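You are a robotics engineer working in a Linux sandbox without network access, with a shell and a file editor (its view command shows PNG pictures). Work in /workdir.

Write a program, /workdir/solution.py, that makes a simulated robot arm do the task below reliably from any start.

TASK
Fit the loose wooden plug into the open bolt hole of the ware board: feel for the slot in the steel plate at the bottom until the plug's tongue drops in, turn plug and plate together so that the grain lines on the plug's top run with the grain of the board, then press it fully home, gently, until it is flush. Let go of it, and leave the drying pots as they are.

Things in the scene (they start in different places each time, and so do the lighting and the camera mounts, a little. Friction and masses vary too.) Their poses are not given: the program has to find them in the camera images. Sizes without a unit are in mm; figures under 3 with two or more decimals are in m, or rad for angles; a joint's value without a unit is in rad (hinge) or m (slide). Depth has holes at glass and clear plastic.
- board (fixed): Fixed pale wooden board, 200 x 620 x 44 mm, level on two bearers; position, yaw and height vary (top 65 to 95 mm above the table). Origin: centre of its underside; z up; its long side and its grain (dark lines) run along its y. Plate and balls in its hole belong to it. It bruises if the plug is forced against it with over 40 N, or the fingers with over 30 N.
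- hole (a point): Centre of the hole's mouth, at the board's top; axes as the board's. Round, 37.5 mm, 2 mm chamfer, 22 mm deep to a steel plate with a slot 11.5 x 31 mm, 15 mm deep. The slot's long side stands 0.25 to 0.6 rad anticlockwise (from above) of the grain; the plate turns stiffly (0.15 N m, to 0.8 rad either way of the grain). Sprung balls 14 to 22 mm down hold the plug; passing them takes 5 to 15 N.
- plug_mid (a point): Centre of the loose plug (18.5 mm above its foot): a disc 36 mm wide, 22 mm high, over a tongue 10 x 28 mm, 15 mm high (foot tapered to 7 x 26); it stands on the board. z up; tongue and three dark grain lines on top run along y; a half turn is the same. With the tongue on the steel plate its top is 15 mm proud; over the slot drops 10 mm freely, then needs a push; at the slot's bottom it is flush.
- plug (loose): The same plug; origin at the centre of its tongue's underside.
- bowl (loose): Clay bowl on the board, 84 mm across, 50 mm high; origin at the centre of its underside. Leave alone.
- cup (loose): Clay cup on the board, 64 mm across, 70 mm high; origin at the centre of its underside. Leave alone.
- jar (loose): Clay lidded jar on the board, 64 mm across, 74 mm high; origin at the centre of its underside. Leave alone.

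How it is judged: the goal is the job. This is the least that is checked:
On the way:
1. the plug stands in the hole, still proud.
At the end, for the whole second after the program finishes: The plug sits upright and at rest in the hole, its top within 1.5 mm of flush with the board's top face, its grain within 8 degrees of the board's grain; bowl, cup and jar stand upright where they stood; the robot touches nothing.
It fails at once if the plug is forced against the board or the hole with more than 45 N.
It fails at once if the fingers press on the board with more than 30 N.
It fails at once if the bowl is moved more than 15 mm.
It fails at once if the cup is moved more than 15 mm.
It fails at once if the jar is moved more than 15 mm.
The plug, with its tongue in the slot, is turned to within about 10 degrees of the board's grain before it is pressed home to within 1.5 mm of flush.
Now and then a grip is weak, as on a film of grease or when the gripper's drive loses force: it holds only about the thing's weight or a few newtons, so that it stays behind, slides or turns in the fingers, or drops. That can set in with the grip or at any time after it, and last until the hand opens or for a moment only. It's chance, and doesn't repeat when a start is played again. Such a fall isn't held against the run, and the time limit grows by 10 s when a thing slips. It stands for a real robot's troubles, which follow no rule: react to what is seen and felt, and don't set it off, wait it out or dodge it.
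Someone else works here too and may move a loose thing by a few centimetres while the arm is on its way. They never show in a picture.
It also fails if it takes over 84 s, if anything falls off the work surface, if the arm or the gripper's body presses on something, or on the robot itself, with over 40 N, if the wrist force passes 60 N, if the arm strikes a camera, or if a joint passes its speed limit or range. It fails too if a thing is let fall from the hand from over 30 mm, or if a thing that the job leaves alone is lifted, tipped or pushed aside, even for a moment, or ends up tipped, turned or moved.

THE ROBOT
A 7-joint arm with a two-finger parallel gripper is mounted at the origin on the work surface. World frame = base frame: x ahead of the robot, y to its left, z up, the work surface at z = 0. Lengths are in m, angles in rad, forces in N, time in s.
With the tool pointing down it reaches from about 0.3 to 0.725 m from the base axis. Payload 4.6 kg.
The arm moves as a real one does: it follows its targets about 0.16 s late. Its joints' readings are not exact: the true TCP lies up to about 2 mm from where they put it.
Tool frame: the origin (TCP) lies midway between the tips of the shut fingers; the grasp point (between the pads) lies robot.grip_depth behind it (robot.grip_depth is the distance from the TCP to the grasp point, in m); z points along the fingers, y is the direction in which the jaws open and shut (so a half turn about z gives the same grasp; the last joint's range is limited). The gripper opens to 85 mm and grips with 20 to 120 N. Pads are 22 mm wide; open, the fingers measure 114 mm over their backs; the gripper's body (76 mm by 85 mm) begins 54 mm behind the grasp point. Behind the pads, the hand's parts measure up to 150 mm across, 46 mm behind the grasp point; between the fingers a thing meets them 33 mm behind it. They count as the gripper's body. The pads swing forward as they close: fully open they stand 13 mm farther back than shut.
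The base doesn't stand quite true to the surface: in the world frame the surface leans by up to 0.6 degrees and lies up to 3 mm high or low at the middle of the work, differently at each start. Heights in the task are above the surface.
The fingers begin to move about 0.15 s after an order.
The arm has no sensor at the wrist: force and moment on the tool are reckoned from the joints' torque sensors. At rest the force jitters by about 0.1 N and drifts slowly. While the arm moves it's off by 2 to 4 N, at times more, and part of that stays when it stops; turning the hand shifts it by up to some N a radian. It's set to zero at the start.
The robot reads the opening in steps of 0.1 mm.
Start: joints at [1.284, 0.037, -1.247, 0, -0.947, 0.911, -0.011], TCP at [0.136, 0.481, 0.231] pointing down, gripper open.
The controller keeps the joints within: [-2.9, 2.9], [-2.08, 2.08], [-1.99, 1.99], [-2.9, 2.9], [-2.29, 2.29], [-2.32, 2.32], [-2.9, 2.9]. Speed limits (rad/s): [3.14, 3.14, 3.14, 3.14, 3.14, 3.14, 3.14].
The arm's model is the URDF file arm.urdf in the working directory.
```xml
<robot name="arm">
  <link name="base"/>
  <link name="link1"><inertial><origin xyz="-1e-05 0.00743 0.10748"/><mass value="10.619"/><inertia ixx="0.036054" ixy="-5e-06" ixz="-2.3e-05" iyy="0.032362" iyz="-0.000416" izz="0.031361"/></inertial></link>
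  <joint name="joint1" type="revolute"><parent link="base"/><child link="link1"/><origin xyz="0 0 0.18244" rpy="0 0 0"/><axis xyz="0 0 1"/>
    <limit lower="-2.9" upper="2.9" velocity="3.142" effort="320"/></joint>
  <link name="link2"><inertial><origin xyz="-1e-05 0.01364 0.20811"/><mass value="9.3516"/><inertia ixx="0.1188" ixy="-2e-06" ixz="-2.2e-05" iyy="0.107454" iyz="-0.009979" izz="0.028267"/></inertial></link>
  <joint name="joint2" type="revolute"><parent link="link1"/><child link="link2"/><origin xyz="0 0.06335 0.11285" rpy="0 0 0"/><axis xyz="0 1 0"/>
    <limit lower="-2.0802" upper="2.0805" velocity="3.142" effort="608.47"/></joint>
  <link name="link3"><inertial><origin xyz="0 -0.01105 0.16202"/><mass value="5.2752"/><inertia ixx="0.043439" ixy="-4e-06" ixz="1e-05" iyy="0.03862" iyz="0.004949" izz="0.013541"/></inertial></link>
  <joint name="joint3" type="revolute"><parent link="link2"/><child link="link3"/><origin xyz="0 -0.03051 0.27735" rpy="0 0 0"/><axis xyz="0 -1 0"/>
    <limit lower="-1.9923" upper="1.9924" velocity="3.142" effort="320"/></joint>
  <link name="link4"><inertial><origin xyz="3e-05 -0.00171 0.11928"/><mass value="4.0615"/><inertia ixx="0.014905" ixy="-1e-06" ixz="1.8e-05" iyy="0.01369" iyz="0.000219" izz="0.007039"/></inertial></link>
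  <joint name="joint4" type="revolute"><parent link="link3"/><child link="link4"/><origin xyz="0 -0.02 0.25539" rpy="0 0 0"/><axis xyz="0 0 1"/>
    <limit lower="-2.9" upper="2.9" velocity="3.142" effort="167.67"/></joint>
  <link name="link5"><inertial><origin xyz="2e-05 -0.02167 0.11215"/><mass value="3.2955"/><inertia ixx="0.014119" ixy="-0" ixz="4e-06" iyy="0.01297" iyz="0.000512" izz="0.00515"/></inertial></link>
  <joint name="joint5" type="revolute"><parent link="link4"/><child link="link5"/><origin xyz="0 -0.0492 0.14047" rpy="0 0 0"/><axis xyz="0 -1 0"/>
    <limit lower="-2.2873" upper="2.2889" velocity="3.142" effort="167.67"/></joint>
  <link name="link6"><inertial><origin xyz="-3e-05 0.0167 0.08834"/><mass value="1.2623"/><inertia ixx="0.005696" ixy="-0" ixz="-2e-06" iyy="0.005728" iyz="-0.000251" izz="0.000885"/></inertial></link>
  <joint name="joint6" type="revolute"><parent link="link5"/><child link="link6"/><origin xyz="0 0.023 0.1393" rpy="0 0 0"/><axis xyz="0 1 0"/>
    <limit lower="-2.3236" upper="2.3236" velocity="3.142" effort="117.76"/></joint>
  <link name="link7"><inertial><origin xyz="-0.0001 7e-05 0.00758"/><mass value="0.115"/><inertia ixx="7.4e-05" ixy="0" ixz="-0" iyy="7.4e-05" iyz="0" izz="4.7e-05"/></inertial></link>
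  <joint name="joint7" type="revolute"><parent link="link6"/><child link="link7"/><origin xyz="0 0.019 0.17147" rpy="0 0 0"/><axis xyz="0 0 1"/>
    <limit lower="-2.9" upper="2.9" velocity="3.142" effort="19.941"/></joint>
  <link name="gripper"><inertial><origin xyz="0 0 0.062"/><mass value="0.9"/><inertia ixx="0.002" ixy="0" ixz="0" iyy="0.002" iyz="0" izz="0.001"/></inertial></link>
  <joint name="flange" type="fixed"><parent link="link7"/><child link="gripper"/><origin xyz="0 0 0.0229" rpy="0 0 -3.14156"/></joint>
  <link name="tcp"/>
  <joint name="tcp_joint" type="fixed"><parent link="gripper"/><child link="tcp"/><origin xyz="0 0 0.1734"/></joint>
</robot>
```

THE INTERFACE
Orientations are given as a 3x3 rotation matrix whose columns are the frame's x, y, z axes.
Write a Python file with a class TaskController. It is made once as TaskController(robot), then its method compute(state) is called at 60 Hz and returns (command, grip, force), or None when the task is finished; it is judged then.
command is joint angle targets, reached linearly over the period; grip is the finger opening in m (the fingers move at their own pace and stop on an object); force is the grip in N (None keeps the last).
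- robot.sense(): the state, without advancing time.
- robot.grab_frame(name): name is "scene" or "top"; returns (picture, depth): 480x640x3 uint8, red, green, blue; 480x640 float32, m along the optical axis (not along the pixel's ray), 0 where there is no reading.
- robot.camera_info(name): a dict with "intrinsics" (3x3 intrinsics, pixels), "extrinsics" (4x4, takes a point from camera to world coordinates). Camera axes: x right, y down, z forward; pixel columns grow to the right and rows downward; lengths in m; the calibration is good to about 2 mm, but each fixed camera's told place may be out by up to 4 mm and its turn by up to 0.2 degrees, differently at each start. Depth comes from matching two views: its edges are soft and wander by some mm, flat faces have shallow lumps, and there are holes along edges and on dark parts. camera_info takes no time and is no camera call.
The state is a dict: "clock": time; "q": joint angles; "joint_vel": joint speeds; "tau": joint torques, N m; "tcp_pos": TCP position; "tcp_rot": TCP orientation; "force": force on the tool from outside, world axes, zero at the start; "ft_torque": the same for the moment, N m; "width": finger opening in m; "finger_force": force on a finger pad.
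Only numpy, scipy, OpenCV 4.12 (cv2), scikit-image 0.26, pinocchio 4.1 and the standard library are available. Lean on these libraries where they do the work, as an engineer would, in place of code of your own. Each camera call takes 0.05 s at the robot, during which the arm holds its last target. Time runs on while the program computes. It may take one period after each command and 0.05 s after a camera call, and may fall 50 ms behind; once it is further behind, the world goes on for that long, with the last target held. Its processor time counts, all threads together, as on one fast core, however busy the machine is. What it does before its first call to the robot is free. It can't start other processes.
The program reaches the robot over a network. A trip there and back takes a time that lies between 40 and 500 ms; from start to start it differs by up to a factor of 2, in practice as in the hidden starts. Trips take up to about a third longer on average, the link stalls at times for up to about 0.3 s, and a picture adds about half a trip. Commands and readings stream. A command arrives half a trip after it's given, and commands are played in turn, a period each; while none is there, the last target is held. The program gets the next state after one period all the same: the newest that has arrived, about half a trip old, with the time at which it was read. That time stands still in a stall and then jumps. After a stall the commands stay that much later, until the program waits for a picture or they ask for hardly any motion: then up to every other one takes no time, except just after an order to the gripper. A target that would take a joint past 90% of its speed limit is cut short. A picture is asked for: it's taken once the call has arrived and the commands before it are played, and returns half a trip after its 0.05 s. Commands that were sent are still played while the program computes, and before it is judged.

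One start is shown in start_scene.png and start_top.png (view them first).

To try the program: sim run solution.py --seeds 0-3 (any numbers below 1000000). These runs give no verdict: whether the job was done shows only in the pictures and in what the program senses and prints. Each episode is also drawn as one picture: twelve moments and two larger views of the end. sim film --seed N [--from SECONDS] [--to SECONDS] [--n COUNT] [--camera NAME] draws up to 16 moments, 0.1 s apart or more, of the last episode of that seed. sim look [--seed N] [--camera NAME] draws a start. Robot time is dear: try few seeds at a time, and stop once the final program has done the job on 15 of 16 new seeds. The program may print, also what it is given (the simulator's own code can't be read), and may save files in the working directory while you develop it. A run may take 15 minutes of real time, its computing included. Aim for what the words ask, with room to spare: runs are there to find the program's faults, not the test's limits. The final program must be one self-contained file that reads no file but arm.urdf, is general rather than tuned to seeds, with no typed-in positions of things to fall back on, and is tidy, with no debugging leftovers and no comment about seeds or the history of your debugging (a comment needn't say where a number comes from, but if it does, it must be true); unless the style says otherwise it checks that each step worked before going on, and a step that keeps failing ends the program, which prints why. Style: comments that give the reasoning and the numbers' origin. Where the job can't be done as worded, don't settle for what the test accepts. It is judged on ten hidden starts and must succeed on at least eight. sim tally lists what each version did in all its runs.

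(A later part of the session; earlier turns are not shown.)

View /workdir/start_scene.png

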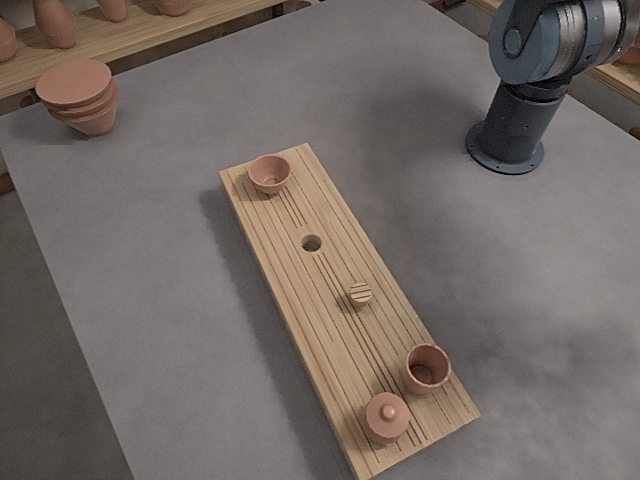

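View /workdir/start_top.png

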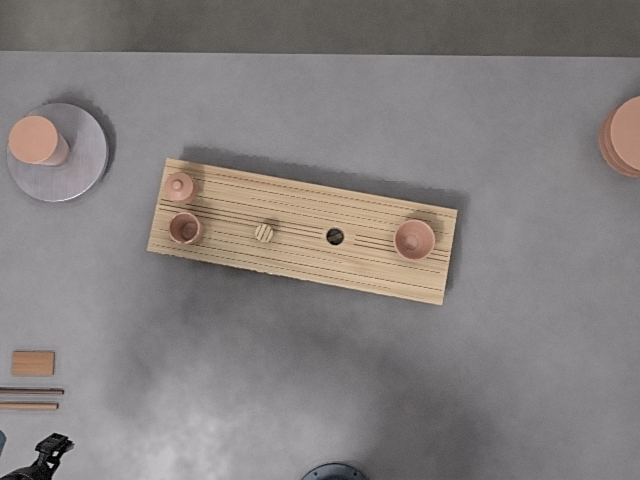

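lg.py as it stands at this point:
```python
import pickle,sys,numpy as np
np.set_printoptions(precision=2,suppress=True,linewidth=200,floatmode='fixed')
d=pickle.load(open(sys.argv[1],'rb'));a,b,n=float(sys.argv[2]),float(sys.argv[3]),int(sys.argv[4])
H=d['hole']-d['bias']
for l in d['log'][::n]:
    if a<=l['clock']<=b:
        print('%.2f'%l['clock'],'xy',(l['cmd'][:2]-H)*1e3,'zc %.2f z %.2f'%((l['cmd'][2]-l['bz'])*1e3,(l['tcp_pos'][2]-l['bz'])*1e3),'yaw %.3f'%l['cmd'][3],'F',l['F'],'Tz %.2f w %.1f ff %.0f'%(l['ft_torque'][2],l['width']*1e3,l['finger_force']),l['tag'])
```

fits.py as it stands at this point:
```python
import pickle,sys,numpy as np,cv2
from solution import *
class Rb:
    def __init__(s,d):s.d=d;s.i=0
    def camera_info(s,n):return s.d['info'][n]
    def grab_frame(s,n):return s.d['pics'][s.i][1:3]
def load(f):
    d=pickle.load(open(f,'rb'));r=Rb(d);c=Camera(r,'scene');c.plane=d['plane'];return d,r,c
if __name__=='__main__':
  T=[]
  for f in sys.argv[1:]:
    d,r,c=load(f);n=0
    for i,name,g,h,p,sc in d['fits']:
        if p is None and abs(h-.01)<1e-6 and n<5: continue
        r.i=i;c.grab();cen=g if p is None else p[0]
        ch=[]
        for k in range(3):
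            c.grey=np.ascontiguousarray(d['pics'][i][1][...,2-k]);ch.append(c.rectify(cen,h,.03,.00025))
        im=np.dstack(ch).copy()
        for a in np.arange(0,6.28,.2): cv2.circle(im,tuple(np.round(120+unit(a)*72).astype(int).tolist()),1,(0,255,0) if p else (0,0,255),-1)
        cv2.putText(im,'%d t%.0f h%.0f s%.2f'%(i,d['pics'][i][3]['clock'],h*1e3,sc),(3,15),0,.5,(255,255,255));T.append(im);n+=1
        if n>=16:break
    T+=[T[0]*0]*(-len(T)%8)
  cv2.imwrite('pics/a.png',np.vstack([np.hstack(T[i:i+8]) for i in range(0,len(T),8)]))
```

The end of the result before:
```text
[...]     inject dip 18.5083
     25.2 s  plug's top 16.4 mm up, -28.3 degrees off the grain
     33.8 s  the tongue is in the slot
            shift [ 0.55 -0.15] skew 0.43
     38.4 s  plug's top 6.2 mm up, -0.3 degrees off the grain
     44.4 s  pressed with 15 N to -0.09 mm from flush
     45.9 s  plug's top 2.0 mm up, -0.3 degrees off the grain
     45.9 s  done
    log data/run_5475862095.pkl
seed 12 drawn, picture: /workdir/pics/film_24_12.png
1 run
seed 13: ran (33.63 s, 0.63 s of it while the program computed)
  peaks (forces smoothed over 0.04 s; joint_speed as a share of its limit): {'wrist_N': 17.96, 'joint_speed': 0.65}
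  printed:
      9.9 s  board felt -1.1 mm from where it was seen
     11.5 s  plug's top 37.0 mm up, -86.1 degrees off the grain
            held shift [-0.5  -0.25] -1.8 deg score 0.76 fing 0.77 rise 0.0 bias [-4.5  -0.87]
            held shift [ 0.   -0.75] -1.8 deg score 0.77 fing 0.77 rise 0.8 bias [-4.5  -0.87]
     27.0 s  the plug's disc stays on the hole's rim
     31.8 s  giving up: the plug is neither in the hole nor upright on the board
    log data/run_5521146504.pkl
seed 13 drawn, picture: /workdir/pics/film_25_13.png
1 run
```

```bash
cd /workdir; cat > crop.py <<'E'
from fits import *
T=[]
for f in sys.argv[1:]:
    d,r,c=load(f)
    for p in d['pics'][-5:] if len(d['pics'])<8 else d['pics'][3:8]:
        u=c.to_pixel@(np.r_[d['hole']+[0,.04],c.level(*d['hole'])+.02]-c.origin);u=u[:2]/u[2]
        M=np.array([[1/3.5,0,u[0]-200/3.5],[0,1/3.5,u[1]-200/3.5]])
        im=cv2.warpAffine(p[1],M,(400,400),flags=cv2.INTER_CUBIC|cv2.WARP_INVERSE_MAP)[...,::-1].copy()
        cv2.putText(im,'%.1f'%p[3]['clock'],(3,15),0,.5,(0,255,0));T.append(im)
cv2.imwrite('pics/a.png',np.vstack([np.hstack(T[i:i+5]) for i in range(0,len(T),5)]))
E
python crop.py data/run_5422561029.pkl data/run_5475862095.pkl data/run_5521146504.pkl; cp pics/a.png pics/b.png; python fits.py data/run_5475862095.pkl data/run_5521146504.pkl; python lg.py data/run_5521146504.pkl 22 29 15;  python lg.py data/run_5422561029.pkl 17 21 10
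```

View /workdir/pics/b.png

View /workdir/pics/a.png

```text
22.00 xy [ 0.00 -0.08] zc 33.80 z 33.80 yaw 1.566 F [ 0.51  0.62 -0.16] Tz -0.05 w 33.8 ff 30 advance/enter_hole/move
22.25 xy [ 0.00 -0.00] zc 33.80 z 33.80 yaw 1.802 F [ 0.08  0.10 -0.63] Tz -0.02 w 33.8 ff 30 advance/enter_hole/move
22.51 xy [5.34 0.00] zc 33.83 z 33.82 yaw 1.805 F [-0.82 -1.38 -0.29] Tz 0.10 w 33.8 ff 30 advance/enter_hole/dip_tongue/move
22.75 xy [5.50 0.00] zc 31.59 z 33.83 yaw 1.805 F [ 0.67 -1.44 -0.89] Tz 0.46 w 33.8 ff 30 advance/enter_hole/dip_tongue/dip_tongue/move
23.01 xy [5.50 0.00] zc 23.01 z 33.84 yaw 1.805 F [-0.76 -2.49 -1.38] Tz 0.14 w 33.8 ff 30 advance/enter_hole/dip_tongue/dip_tongue/move
23.25 xy [5.50 0.00] zc 18.81 z 31.87 yaw 1.805 F [-0.63 -2.30 -1.65] Tz 0.15 w 33.8 ff 30 advance/enter_hole/dip_tongue/dip_tongue/move
23.50 xy [5.50 0.00] zc 18.80 z 23.46 yaw 1.805 F [-0.95 -1.70  0.19] Tz 0.13 w 33.8 ff 30 advance/enter_hole/dip_tongue/dip_tongue/settle/wait_for
23.75 xy [5.50 0.00] zc 18.80 z 19.22 yaw 1.805 F [-0.92 -2.84 -1.34] Tz 0.09 w 33.8 ff 30 advance/enter_hole/dip_tongue/dip_tongue/settle/wait_for
24.01 xy [5.50 0.00] zc 18.63 z 18.88 yaw 1.805 F [-0.15 -0.14 -0.09] Tz 0.01 w 33.8 ff 30 advance/enter_hole/lower
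24.25 xy [5.50 0.00] zc 17.89 z 18.79 yaw 1.805 F [-0.31 -0.00 -0.43] Tz 0.00 w 33.8 ff 30 advance/enter_hole/lower
24.50 xy [5.50 0.00] zc 17.11 z 18.01 yaw 1.805 F [ 0.15 -0.75  0.25] Tz 0.05 w 33.8 ff 30 advance/enter_hole/lower
24.75 xy [5.50 0.00] zc 16.40 z 17.30 yaw 1.805 F [ 0.33 -0.07 -0.31] Tz 0.06 w 33.8 ff 30 advance/enter_hole/lower
25.00 xy [5.50 0.00] zc 15.74 z 16.64 yaw 1.805 F [-0.05  0.66 -0.72] Tz 0.04 w 33.8 ff 30 advance/enter_hole/lower
25.26 xy [5.50 0.00] zc 15.02 z 15.92 yaw 1.805 F [ 0.31 -0.20  0.05] Tz 0.13 w 33.8 ff 30 advance/enter_hole/lower
25.51 xy [5.50 0.00] zc 14.32 z 15.22 yaw 1.805 F [0.67 0.28 0.62] Tz 0.11 w 33.8 ff 30 advance/enter_hole/lower
25.76 xy [5.50 0.00] zc 13.90 z 14.80 yaw 1.805 F [-0.41  0.24  6.22] Tz 0.18 w 33.8 ff 30 advance/enter_hole/lower
26.01 xy [5.50 0.00] zc 13.70 z 14.60 yaw 1.805 F [-2.24  0.53 11.46] Tz 0.24 w 33.8 ff 31 advance/enter_hole/lower
26.25 xy [5.50 0.00] zc 13.62 z 14.52 yaw 1.805 F [-3.34  0.53 13.74] Tz 0.23 w 33.8 ff 31 advance/enter_hole/lower
26.51 xy [5.47 0.01] zc 13.58 z 14.48 yaw 1.805 F [-3.52  0.68 15.03] Tz 0.24 w 33.8 ff 31 advance/enter_hole/lower
26.75 xy [5.42 0.01] zc 13.54 z 14.44 yaw 1.805 F [-4.04  0.60 15.97] Tz 0.19 w 33.8 ff 31 advance/enter_hole/lower
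27.01 xy [5.37 0.02] zc 13.51 z 14.40 yaw 1.805 F [-4.26  0.89 17.11] Tz 0.19 w 33.8 ff 31 set_down/tare/wait
27.25 xy [5.37 0.02] zc 14.37 z 14.36 yaw 1.805 F [ 0.13 -0.03  0.86] Tz 0.22 w 33.8 ff 32 withdraw/release/slide_fingers
27.50 xy [5.37 0.02] zc 14.37 z 14.35 yaw 1.805 F [ 0.57  0.08 -0.58] Tz 0.22 w 34.2 ff 24 withdraw/release/set_opening/wait_for
27.76 xy [5.37 0.02] zc 14.37 z 14.22 yaw 1.805 F [  5.12   0.40 -15.55] Tz 0.23 w 50.1 ff 0 withdraw/release/set_opening/wait_for
28.00 xy [5.37 0.02] zc 14.37 z 14.24 yaw 1.805 F [  5.32   0.37 -15.63] Tz 0.22 w 83.7 ff 0 withdraw/release/set_opening/wait_for
28.26 xy [5.37 0.02] zc 27.89 z 14.24 yaw 1.805 F [  5.34   0.36 -15.50] Tz 0.22 w 85.0 ff 0 withdraw/move
28.50 xy [5.37 0.02] zc 44.93 z 21.12 yaw 1.805 F [  4.37   0.09 -17.73] Tz 0.19 w 85.0 ff 0 withdraw/move
28.75 xy [5.37 0.02] zc 45.00 z 41.50 yaw 1.707 F [  5.60  -1.87 -16.92] Tz 0.22 w 85.0 ff 0 withdraw/move
17.11 xy [ 24.18 141.49] zc 33.80 z 34.43 yaw 0.869 F [-1.09  0.22 -1.00] Tz 0.03 w 33.9 ff 30 advance/enter_hole/move
17.27 xy [ 21.45 125.49] zc 33.80 z 34.12 yaw 0.869 F [-1.46  0.90 -1.07] Tz 0.08 w 33.9 ff 30 advance/enter_hole/move
17.44 xy [ 17.84 104.36] zc 33.80 z 33.82 yaw 0.869 F [-0.17  0.88 -1.12] Tz 0.04 w 33.9 ff 30 advance/enter_hole/move
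17.61 xy [14.14 82.73] zc 33.80 z 33.71 yaw 0.869 F [ 0.79  0.75 -0.25] Tz -0.06 w 34.4 ff 17 set_down/settle/wait_for
17.77 xy [14.14 82.73] zc 33.80 z 33.82 yaw 0.869 F [-0.49  0.84  0.08] Tz 0.02 w 36.6 ff 0 set_down/settle/wait_for
17.95 xy [14.14 82.73] zc 33.80 z 33.84 yaw 0.869 F [-0.78  0.33 -0.14] Tz 0.03 w 36.6 ff 0 set_down/settle/wait_for
18.11 xy [14.14 82.73] zc 33.80 z 33.80 yaw 0.869 F [ 0.18  0.13 -1.17] Tz -0.02 w 36.6 ff 0 set_down/tare/wait
18.28 xy [14.14 82.73] zc 33.13 z 33.78 yaw 0.869 F [ 0.21 -0.22 -0.36] Tz -0.02 w 36.6 ff 0 set_down/lower
18.45 xy [14.14 82.73] zc 32.68 z 33.57 yaw 0.869 F [-0.11 -0.01 -0.13] Tz -0.01 w 36.6 ff 0 set_down/lower
18.62 xy [14.14 82.73] zc 32.19 z 33.09 yaw 0.869 F [-0.17  0.28  0.02] Tz -0.00 w 36.6 ff 0 set_down/lower
18.77 xy [14.14 82.73] zc 31.84 z 32.74 yaw 0.869 F [-0.08  1.17  0.68] Tz 0.02 w 36.6 ff 0 set_down/lower
18.94 xy [14.14 82.73] zc 31.36 z 32.26 yaw 0.869 F [-0.37  1.13  0.70] Tz 0.03 w 36.6 ff 0 set_down/lower
19.12 xy [14.14 82.73] zc 30.82 z 31.72 yaw 0.869 F [-1.04  0.55  0.79] Tz 0.04 w 36.6 ff 0 set_down/lower
19.27 xy [14.14 82.73] zc 30.30 z 31.20 yaw 0.869 F [0.15 0.74 0.56] Tz -0.00 w 36.6 ff 0 set_down/lower
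19.45 xy [14.14 82.73] zc 29.73 z 30.63 yaw 0.869 F [-0.34  1.21  0.66] Tz 0.03 w 36.6 ff 0 set_down/lower
19.61 xy [14.14 82.73] zc 29.30 z 30.11 yaw 0.869 F [-0.38  0.78  1.19] Tz 0.02 w 36.6 ff 0 set_down/lower
19.77 xy [14.14 82.73] zc 29.30 z 29.59 yaw 0.869 F [-0.48 -0.21  0.78] Tz 0.00 w 36.6 ff 0 set_down/lower
19.94 xy [14.14 82.73] zc 29.48 z 29.35 yaw 0.869 F [-0.24 -0.69  0.83] Tz -0.02 w 36.6 ff 0 withdraw/release/slide_fingers
20.11 xy [14.14 82.73] zc 29.48 z 29.32 yaw 0.869 F [-0.24 -0.76  0.89] Tz -0.02 w 37.4 ff 0 withdraw/release/set_opening/wait_for
20.27 xy [14.14 82.73] zc 29.48 z 29.33 yaw 0.869 F [-0.19 -0.76  0.77] Tz -0.02 w 44.1 ff 0 withdraw/release/set_opening/wait_for
20.44 xy [14.14 82.73] zc 29.48 z 29.33 yaw 0.869 F [-0.28 -0.84  0.64] Tz -0.02 w 66.2 ff 0 withdraw/release/set_opening/wait_for
20.62 xy [14.14 82.73] zc 29.79 z 29.33 yaw 0.869 F [-0.26 -0.72  0.74] Tz -0.01 w 84.9 ff 0 withdraw/move
20.77 xy [14.14 82.73] zc 39.83 z 29.33 yaw 0.869 F [-0.31 -0.55  0.71] Tz -0.01 w 85.0 ff 0 withdraw/move
20.94 xy [14.14 82.73] zc 45.00 z 32.59 yaw 0.869 F [-1.66  0.57 -0.13] Tz 0.09 w 85.0 ff 0 withdraw/move
```

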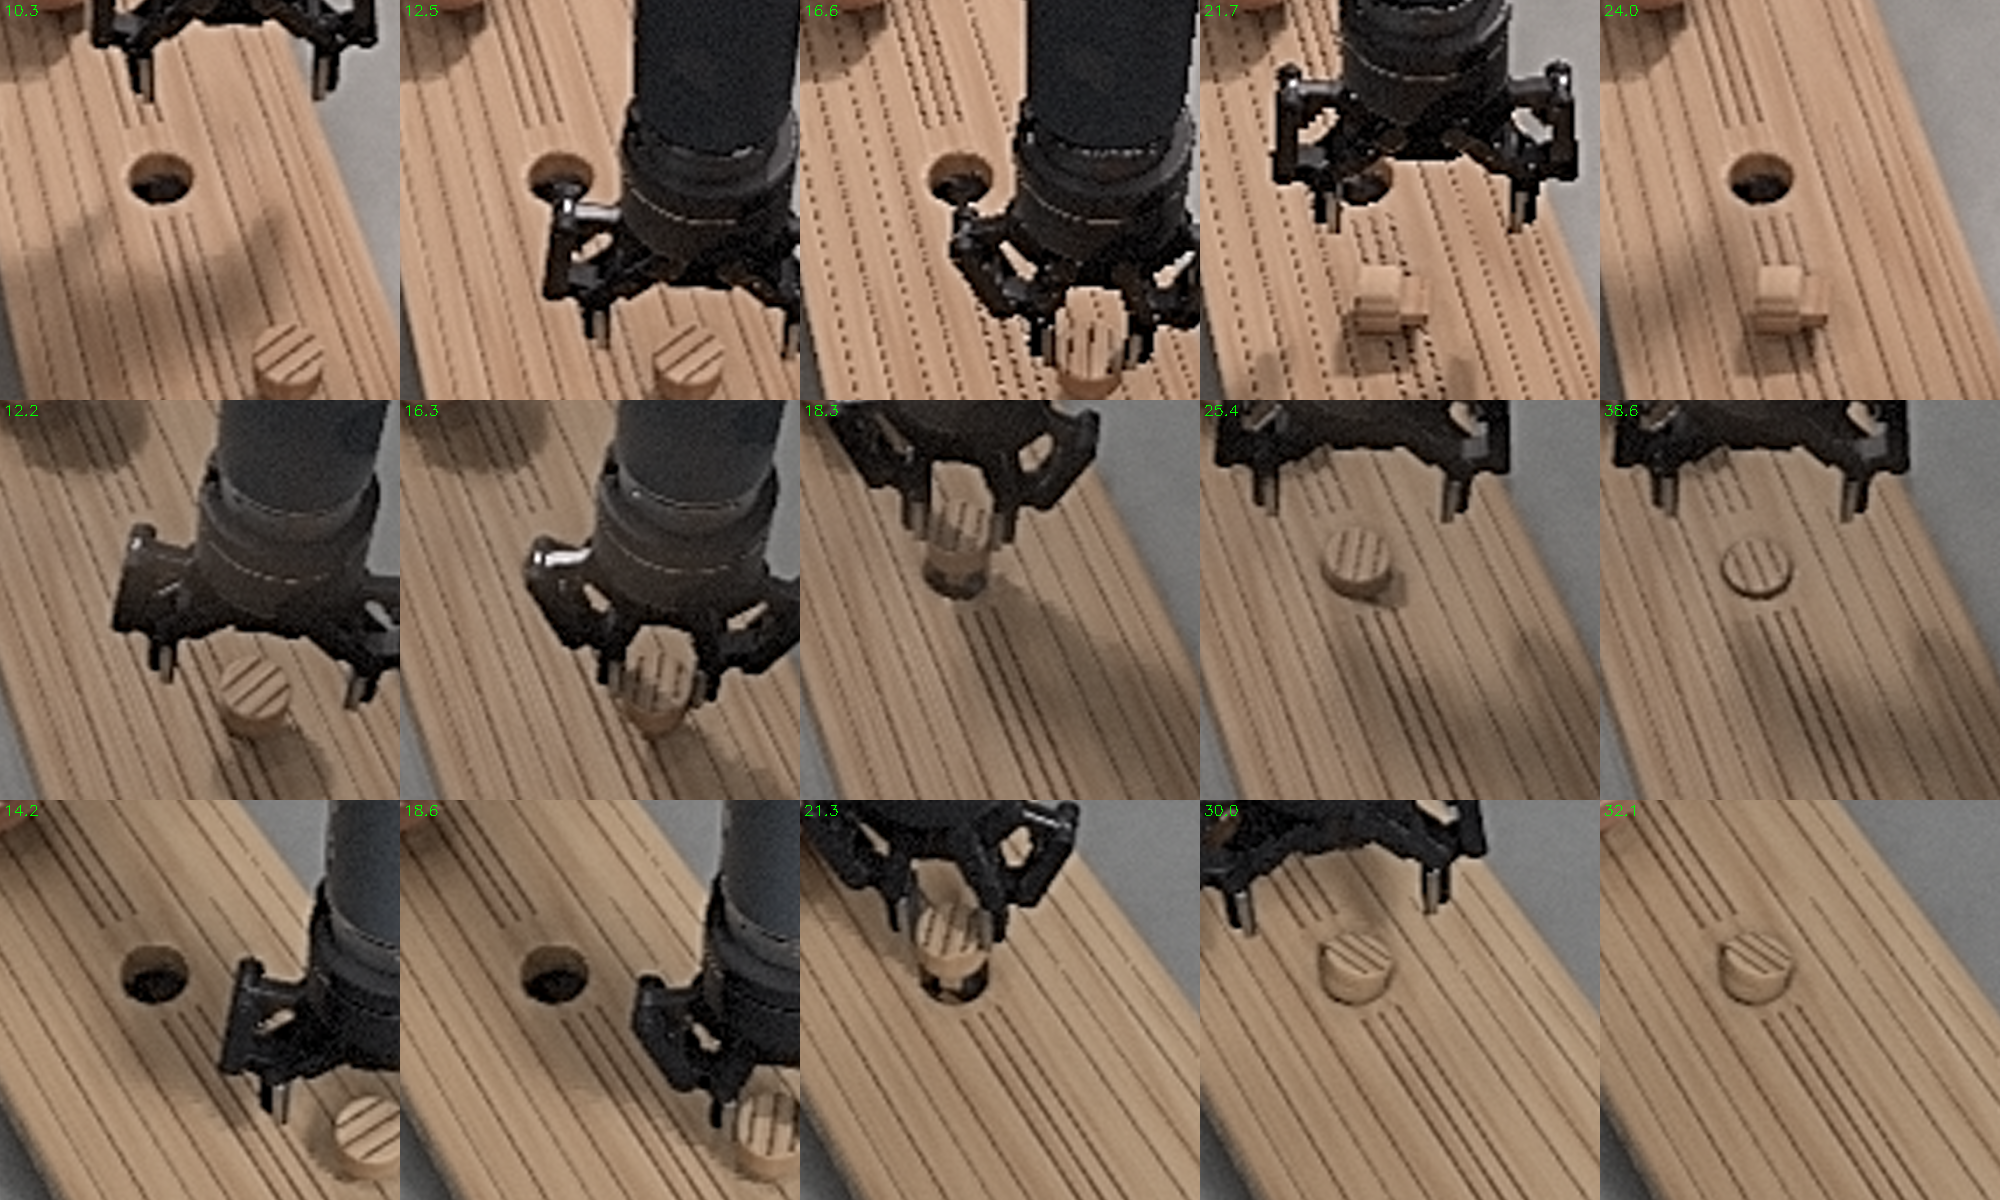

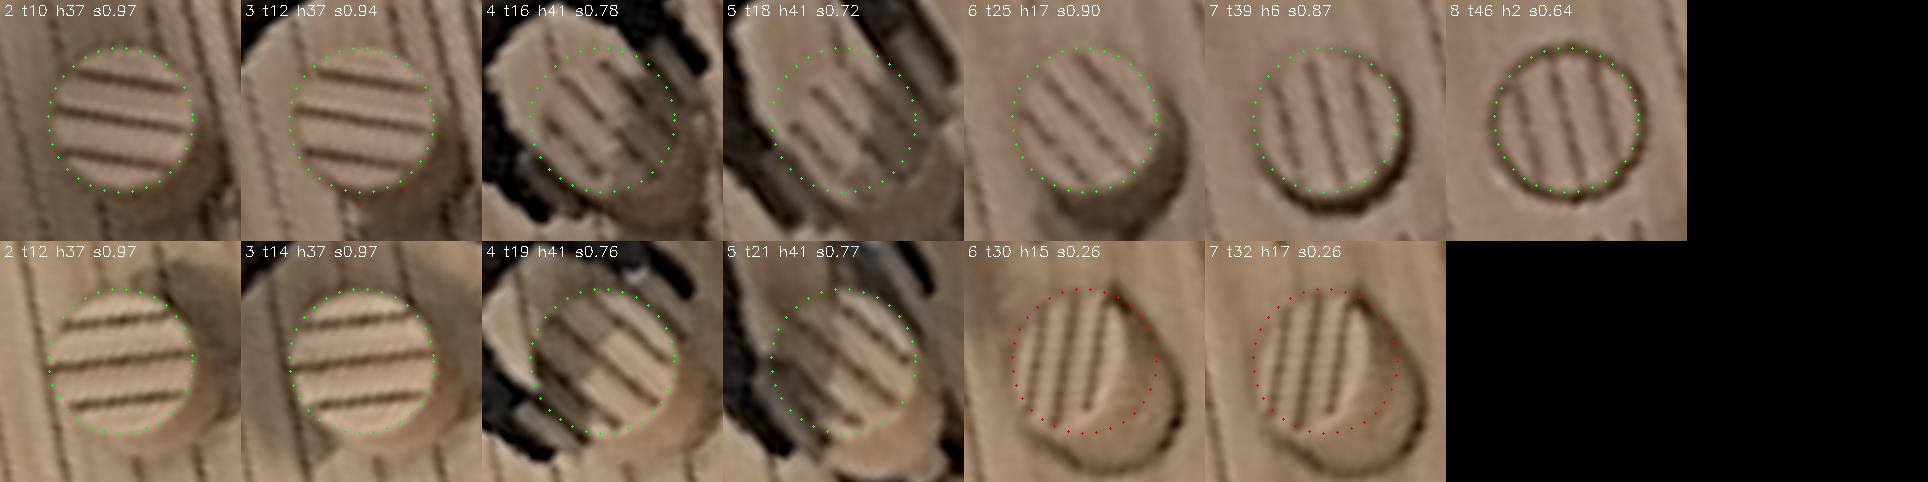

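```bash
cd /workdir; python lg.py data/run_5475862095.pkl 13 19 8; python lg.py data/run_5352192893.pkl 12 18 8
```

```text
13.12 xy [ 13.01 106.40] zc 29.29 z 29.23 yaw 0.157 F [-0.13  0.42  0.79] Tz 0.32 w 85.0 ff 0 advance/pick_up/settle/wait_for
13.25 xy [ 13.01 106.40] zc 29.29 z 29.22 yaw 0.157 F [-0.30  0.35  0.64] Tz 0.42 w 85.0 ff 0 advance/pick_up/settle/wait_for
13.38 xy [ 13.01 106.40] zc 29.29 z 29.21 yaw 0.157 F [0.35 0.59 0.14] Tz 0.27 w 85.0 ff 0 advance/pick_up/settle/wait_for
13.52 xy [ 13.01 106.40] zc 29.29 z 29.22 yaw 0.157 F [-0.15  0.49  0.40] Tz 0.39 w 85.0 ff 0 advance/pick_up/settle/wait_for
13.65 xy [ 13.01 106.40] zc 29.29 z 29.20 yaw 0.157 F [0.14 0.23 0.98] Tz 0.35 w 85.0 ff 0 advance/pick_up/grasp/wait
13.78 xy [ 13.01 106.40] zc 29.29 z 29.22 yaw 0.157 F [-0.00  0.45  0.72] Tz 0.37 w 85.0 ff 0 advance/pick_up/grasp/wait
13.92 xy [ 13.01 106.40] zc 29.29 z 29.21 yaw 0.157 F [-0.04  0.45  1.05] Tz 0.35 w 73.9 ff 0 advance/pick_up/grasp/slide_fingers
14.05 xy [ 13.01 106.40] zc 29.29 z 29.21 yaw 0.157 F [0.07 0.41 1.04] Tz 0.35 w 54.8 ff 0 advance/pick_up/grasp/slide_fingers
14.18 xy [ 13.01 106.40] zc 29.29 z 29.20 yaw 0.157 F [0.15 0.47 0.97] Tz 0.35 w 46.6 ff 0 advance/pick_up/grasp/slide_fingers
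14.32 xy [ 13.01 106.40] zc 29.29 z 29.21 yaw 0.157 F [0.07 0.42 1.15] Tz 0.37 w 41.2 ff 0 advance/pick_up/grasp/wait_for
14.45 xy [ 13.01 106.40] zc 29.29 z 29.22 yaw 0.157 F [0.09 0.51 1.31] Tz 0.34 w 35.9 ff 1 advance/pick_up/grasp/wait_for
14.58 xy [ 13.01 106.40] zc 29.29 z 29.40 yaw 0.157 F [-1.03 -0.16  9.12] Tz 0.40 w 33.9 ff 29 advance/pick_up/grasp/wait
14.72 xy [ 13.01 106.40] zc 29.29 z 29.39 yaw 0.157 F [-0.94 -0.19  9.15] Tz 0.40 w 33.9 ff 29 advance/pick_up/grasp/wait
14.85 xy [ 13.01 106.40] zc 30.24 z 29.39 yaw 0.157 F [-0.86 -0.13  9.18] Tz 0.38 w 33.9 ff 29 advance/pick_up/move
14.98 xy [ 13.01 106.40] zc 33.80 z 29.40 yaw 0.157 F [-1.01 -0.22  9.18] Tz 0.40 w 33.9 ff 29 advance/pick_up/move
15.12 xy [ 13.01 106.40] zc 33.80 z 29.80 yaw 0.186 F [-0.07 -0.32 -0.00] Tz 0.37 w 33.8 ff 30 advance/pick_up/move
15.25 xy [ 13.01 106.40] zc 33.80 z 32.28 yaw 0.324 F [-0.62 -0.37 -0.93] Tz 0.46 w 33.8 ff 30 advance/pick_up/move
15.38 xy [ 13.01 106.40] zc 33.80 z 33.27 yaw 0.537 F [ 0.42  0.01 -0.59] Tz 0.28 w 33.8 ff 30 advance/pick_up/move
15.52 xy [ 13.01 106.40] zc 33.80 z 33.42 yaw 0.723 F [-0.04  0.37 -0.25] Tz 0.44 w 33.8 ff 30 advance/pick_up/move
15.65 xy [ 13.01 106.40] zc 33.80 z 33.44 yaw 0.803 F [-0.07  0.34 -0.51] Tz 0.32 w 33.8 ff 30 advance/pick_up/move
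15.78 xy [ 13.01 106.40] zc 33.80 z 33.45 yaw 0.807 F [-0.66 -0.45 -0.97] Tz 0.28 w 33.8 ff 30 advance/pick_up/see_held_plug/see_held_plug/settle/wait_for
15.92 xy [ 13.01 106.40] zc 33.80 z 33.45 yaw 0.807 F [-0.87 -0.32 -1.37] Tz 0.35 w 33.8 ff 30 advance/pick_up/see_held_plug/see_held_plug/settle/wait_for
16.05 xy [ 13.01 106.40] zc 33.80 z 33.51 yaw 0.807 F [-0.39 -0.33 -0.34] Tz 0.28 w 33.8 ff 30 advance/enter_hole/move
16.50 xy [ 12.86 105.13] zc 33.80 z 33.77 yaw 0.807 F [ 0.29 -0.73  0.65] Tz 0.15 w 33.8 ff 30 advance/enter_hole/move
16.63 xy [12.13 99.17] zc 33.80 z 33.78 yaw 0.807 F [ 0.21 -0.77  0.47] Tz 0.17 w 33.8 ff 30 advance/enter_hole/move
16.77 xy [10.67 87.25] zc 33.80 z 34.33 yaw 0.807 F [0.94 0.05 0.63] Tz 0.00 w 33.8 ff 30 advance/enter_hole/move
16.90 xy [ 8.60 70.31] zc 33.80 z 34.25 yaw 0.807 F [0.13 0.13 0.00] Tz 0.03 w 33.8 ff 30 advance/enter_hole/move
17.03 xy [ 6.20 50.71] zc 33.80 z 33.93 yaw 0.807 F [-0.23  0.12 -0.86] Tz 0.30 w 33.8 ff 30 advance/enter_hole/move
17.17 xy [ 3.85 31.50] zc 33.80 z 33.79 yaw 0.807 F [-0.12 -0.55 -1.32] Tz 0.16 w 33.8 ff 30 advance/enter_hole/move
17.30 xy [ 1.91 15.64] zc 33.80 z 33.73 yaw 0.807 F [-0.45 -1.17 -1.13] Tz 0.34 w 33.8 ff 30 advance/enter_hole/move
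17.43 xy [0.63 5.19] zc 33.80 z 33.74 yaw 0.807 F [-0.21 -0.74 -0.30] Tz 0.22 w 33.8 ff 30 advance/enter_hole/move
17.57 xy [0.08 0.62] zc 33.80 z 33.76 yaw 0.807 F [ 0.76 -0.83  0.15] Tz 0.11 w 33.8 ff 30 advance/enter_hole/move
17.70 xy [ 0.00 -0.00] zc 33.80 z 33.78 yaw 0.807 F [-0.06 -1.64  0.14] Tz 0.27 w 33.8 ff 30 advance/enter_hole/see_held_plug/see_held_plug/settle/wait_for
17.83 xy [ 0.00 -0.00] zc 33.80 z 33.79 yaw 0.807 F [-0.30 -0.23 -0.60] Tz 0.21 w 33.8 ff 30 advance/enter_hole/see_held_plug/see_held_plug/settle/wait_for
17.97 xy [ 0.00 -0.00] zc 33.80 z 33.81 yaw 0.807 F [-0.59 -0.06  0.20] Tz 0.21 w 33.8 ff 30 advance/enter_hole/see_held_plug/see_held_plug/settle/wait_for
18.39 xy [ 0.00 -0.00] zc 33.76 z 33.80 yaw 0.807 F [-0.53 -0.12  0.04] Tz 0.23 w 33.8 ff 30 set_down/dip_tongue/dip_tongue/move
18.52 xy [ 0.00 -0.00] zc 32.33 z 33.79 yaw 0.807 F [-0.71  0.00  0.04] Tz 0.28 w 33.8 ff 30 set_down/dip_tongue/dip_tongue/move
18.66 xy [ 0.00 -0.00] zc 28.45 z 33.70 yaw 0.807 F [-0.35 -0.28  0.02] Tz 0.21 w 33.8 ff 30 set_down/dip_tongue/dip_tongue/move
18.79 xy [ 0.00 -0.00] zc 23.56 z 32.68 yaw 0.807 F [ 0.44 -0.13  0.41] Tz 0.15 w 34.4 ff 17 set_down/dip_tongue/dip_tongue/move
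18.93 xy [ 0.00 -0.00] zc 19.95 z 29.33 yaw 0.807 F [ 0.21 -0.86  1.53] Tz 0.18 w 36.6 ff 0 set_down/dip_tongue/dip_tongue/move
12.09 xy [ 15.01 151.27] zc 29.29 z 28.50 yaw 2.304 F [-2.67  1.08  0.10] Tz -0.00 w 85.0 ff 0 advance/pick_up/settle/wait_for
12.22 xy [ 15.01 151.27] zc 29.29 z 28.60 yaw 2.304 F [-1.64  1.34 -0.59] Tz -0.04 w 85.0 ff 0 advance/pick_up/settle/wait_for
12.36 xy [ 15.01 151.27] zc 29.29 z 28.94 yaw 2.304 F [-1.92  1.47 -0.49] Tz -0.03 w 85.0 ff 0 advance/pick_up/settle/wait_for
12.49 xy [ 15.01 151.27] zc 29.29 z 29.12 yaw 2.304 F [-2.66  1.52 -0.33] Tz -0.03 w 85.0 ff 0 advance/pick_up/grasp/wait
12.62 xy [ 15.01 151.27] zc 29.29 z 29.20 yaw 2.304 F [-2.63  2.19 -0.40] Tz -0.08 w 85.0 ff 0 advance/pick_up/grasp/wait
12.76 xy [ 15.01 151.27] zc 29.29 z 29.25 yaw 2.304 F [-2.33  2.51 -0.03] Tz -0.09 w 71.6 ff 0 advance/pick_up/grasp/slide_fingers
12.89 xy [ 15.01 151.27] zc 29.29 z 29.27 yaw 2.304 F [-1.97  2.43 -0.18] Tz -0.09 w 52.4 ff 0 advance/pick_up/grasp/slide_fingers
13.03 xy [ 15.01 151.27] zc 29.29 z 29.28 yaw 2.304 F [-2.38  2.40 -0.27] Tz -0.10 w 45.9 ff 0 advance/pick_up/grasp/slide_fingers
13.16 xy [ 15.01 151.27] zc 29.29 z 29.28 yaw 2.304 F [-2.22  2.45 -0.21] Tz -0.10 w 40.5 ff 0 advance/pick_up/grasp/wait_for
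13.29 xy [ 15.01 151.27] zc 29.29 z 29.31 yaw 2.304 F [-2.28  2.49  1.40] Tz -0.10 w 35.3 ff 8 advance/pick_up/grasp/wait_for
13.43 xy [ 15.01 151.27] zc 29.29 z 29.55 yaw 2.304 F [-3.53  1.88  4.78] Tz -0.10 w 33.9 ff 29 advance/pick_up/grasp/wait
13.56 xy [ 15.01 151.27] zc 29.29 z 29.54 yaw 2.304 F [-3.58  1.88  4.76] Tz -0.09 w 33.9 ff 29 advance/pick_up/grasp/wait
13.69 xy [ 15.01 151.27] zc 30.85 z 29.55 yaw 2.304 F [-3.56  1.88  4.86] Tz -0.09 w 33.9 ff 29 advance/pick_up/move
13.82 xy [ 15.01 151.27] zc 33.80 z 29.56 yaw 2.304 F [-3.58  1.81  4.39] Tz -0.09 w 33.9 ff 29 advance/pick_up/move
13.96 xy [ 15.01 151.27] zc 33.80 z 30.90 yaw 2.279 F [-2.77  1.80 -1.67] Tz -0.06 w 33.8 ff 30 advance/pick_up/move
14.09 xy [ 15.01 151.27] zc 33.80 z 32.91 yaw 2.165 F [-1.51  2.05 -1.62] Tz -0.06 w 33.8 ff 30 advance/pick_up/move
14.22 xy [ 15.01 151.27] zc 33.80 z 33.46 yaw 1.946 F [-3.97  1.25 -0.64] Tz -0.02 w 33.8 ff 30 advance/pick_up/move
14.36 xy [ 15.01 151.27] zc 33.80 z 33.58 yaw 1.649 F [-2.28  0.78 -1.02] Tz 0.06 w 33.8 ff 30 advance/pick_up/move
14.49 xy [ 15.01 151.27] zc 33.80 z 33.59 yaw 1.447 F [-2.27  1.83 -0.83] Tz -0.04 w 35.3 ff 5 set_down/settle/wait_for
14.62 xy [ 15.01 151.27] zc 33.80 z 33.58 yaw 1.447 F [-1.60  1.89 -1.65] Tz 0.04 w 35.6 ff 3 set_down/settle/wait_for
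14.76 xy [ 15.01 151.27] zc 33.80 z 33.59 yaw 1.447 F [-0.86  0.79 -0.88] Tz 0.01 w 35.6 ff 3 set_down/settle/wait_for
14.89 xy [ 15.01 151.27] zc 33.80 z 33.60 yaw 1.447 F [-0.26 -0.40 -0.71] Tz 0.07 w 35.6 ff 3 set_down/settle/wait_for
15.03 xy [ 15.01 151.27] zc 33.80 z 33.68 yaw 1.447 F [-0.33  0.30 -1.51] Tz 0.01 w 35.6 ff 3 set_down/tare/wait
15.16 xy [ 15.01 151.27] zc 33.55 z 33.74 yaw 1.447 F [0.11 0.27 0.04] Tz -0.02 w 35.6 ff 3 set_down/lower
15.29 xy [ 15.01 151.27] zc 32.88 z 33.76 yaw 1.447 F [ 0.06 -0.02 -0.04] Tz -0.00 w 35.6 ff 3 set_down/lower
15.43 xy [ 15.01 151.27] zc 32.87 z 33.77 yaw 1.447 F [-0.10 -0.12  0.14] Tz 0.01 w 35.6 ff 3 set_down/lower
15.56 xy [ 15.01 151.27] zc 32.87 z 33.77 yaw 1.447 F [-0.14  0.01  0.11] Tz 0.01 w 35.6 ff 3 set_down/lower
15.69 xy [ 15.01 151.27] zc 32.73 z 33.63 yaw 1.447 F [-0.12 -0.36  0.23] Tz 0.04 w 35.6 ff 3 set_down/lower
15.82 xy [ 15.01 151.27] zc 32.43 z 33.33 yaw 1.447 F [-0.48  0.38  0.24] Tz 0.01 w 35.6 ff 3 set_down/lower
15.96 xy [ 15.01 151.27] zc 32.14 z 33.04 yaw 1.447 F [-0.56  0.89  0.62] Tz 0.01 w 35.6 ff 3 set_down/lower
16.09 xy [ 15.01 151.27] zc 31.83 z 32.73 yaw 1.447 F [-0.63  0.17  0.82] Tz 0.03 w 35.6 ff 3 set_down/lower
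16.23 xy [ 15.01 151.27] zc 31.43 z 32.33 yaw 1.447 F [-0.53  1.04  0.30] Tz 0.00 w 35.6 ff 3 set_down/lower
16.36 xy [ 15.01 151.27] zc 31.03 z 31.93 yaw 1.447 F [-0.31  0.56  0.59] Tz 0.01 w 35.6 ff 3 set_down/lower
16.49 xy [ 15.01 151.27] zc 30.59 z 31.49 yaw 1.447 F [-0.36  0.58  0.41] Tz -0.01 w 35.6 ff 3 set_down/lower
16.62 xy [ 15.01 151.27] zc 30.17 z 31.07 yaw 1.447 F [-0.92  0.83  0.44] Tz 0.02 w 35.6 ff 3 set_down/lower
16.76 xy [ 15.01 151.27] zc 29.73 z 30.63 yaw 1.447 F [-0.53  0.75  0.19] Tz -0.00 w 35.6 ff 3 set_down/lower
16.89 xy [ 15.01 151.27] zc 29.30 z 30.19 yaw 1.447 F [-0.04  0.44  0.12] Tz -0.03 w 35.6 ff 3 set_down/lower
17.02 xy [ 15.01 151.27] zc 29.30 z 29.79 yaw 1.447 F [-0.29 -0.18  0.62] Tz 0.03 w 35.6 ff 3 set_down/lower
17.16 xy [ 15.01 151.27] zc 29.47 z 29.45 yaw 1.447 F [-0.46 -0.02  0.32] Tz 0.04 w 35.6 ff 3 withdraw/release/slide_fingers
17.29 xy [ 15.01 151.27] zc 29.47 z 29.34 yaw 1.447 F [-0.35  0.08  0.61] Tz 0.02 w 35.6 ff 3 withdraw/release/slide_fingers
17.43 xy [ 15.01 151.27] zc 29.47 z 29.39 yaw 1.447 F [-0.19  0.08  1.08] Tz 0.02 w 35.0 ff 10 withdraw/release/set_opening/wait_for
17.56 xy [ 15.01 151.27] zc 29.47 z 29.30 yaw 1.447 F [-0.21  0.10  0.18] Tz 0.00 w 41.0 ff 0 withdraw/release/set_opening/wait_for
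17.68 xy [ 15.01 151.27] zc 29.47 z 29.31 yaw 1.447 F [-0.10  0.10  0.29] Tz 0.00 w 51.9 ff 0 withdraw/release/set_opening/wait_for
17.82 xy [ 15.01 151.27] zc 29.47 z 29.31 yaw 1.447 F [-0.21  0.23  0.19] Tz 0.00 w 72.2 ff 0 withdraw/release/set_opening/wait_for
17.96 xy [ 15.01 151.27] zc 29.79 z 29.30 yaw 1.447 F [-0.25  0.36  0.29] Tz 0.01 w 84.9 ff 0 withdraw/move
```

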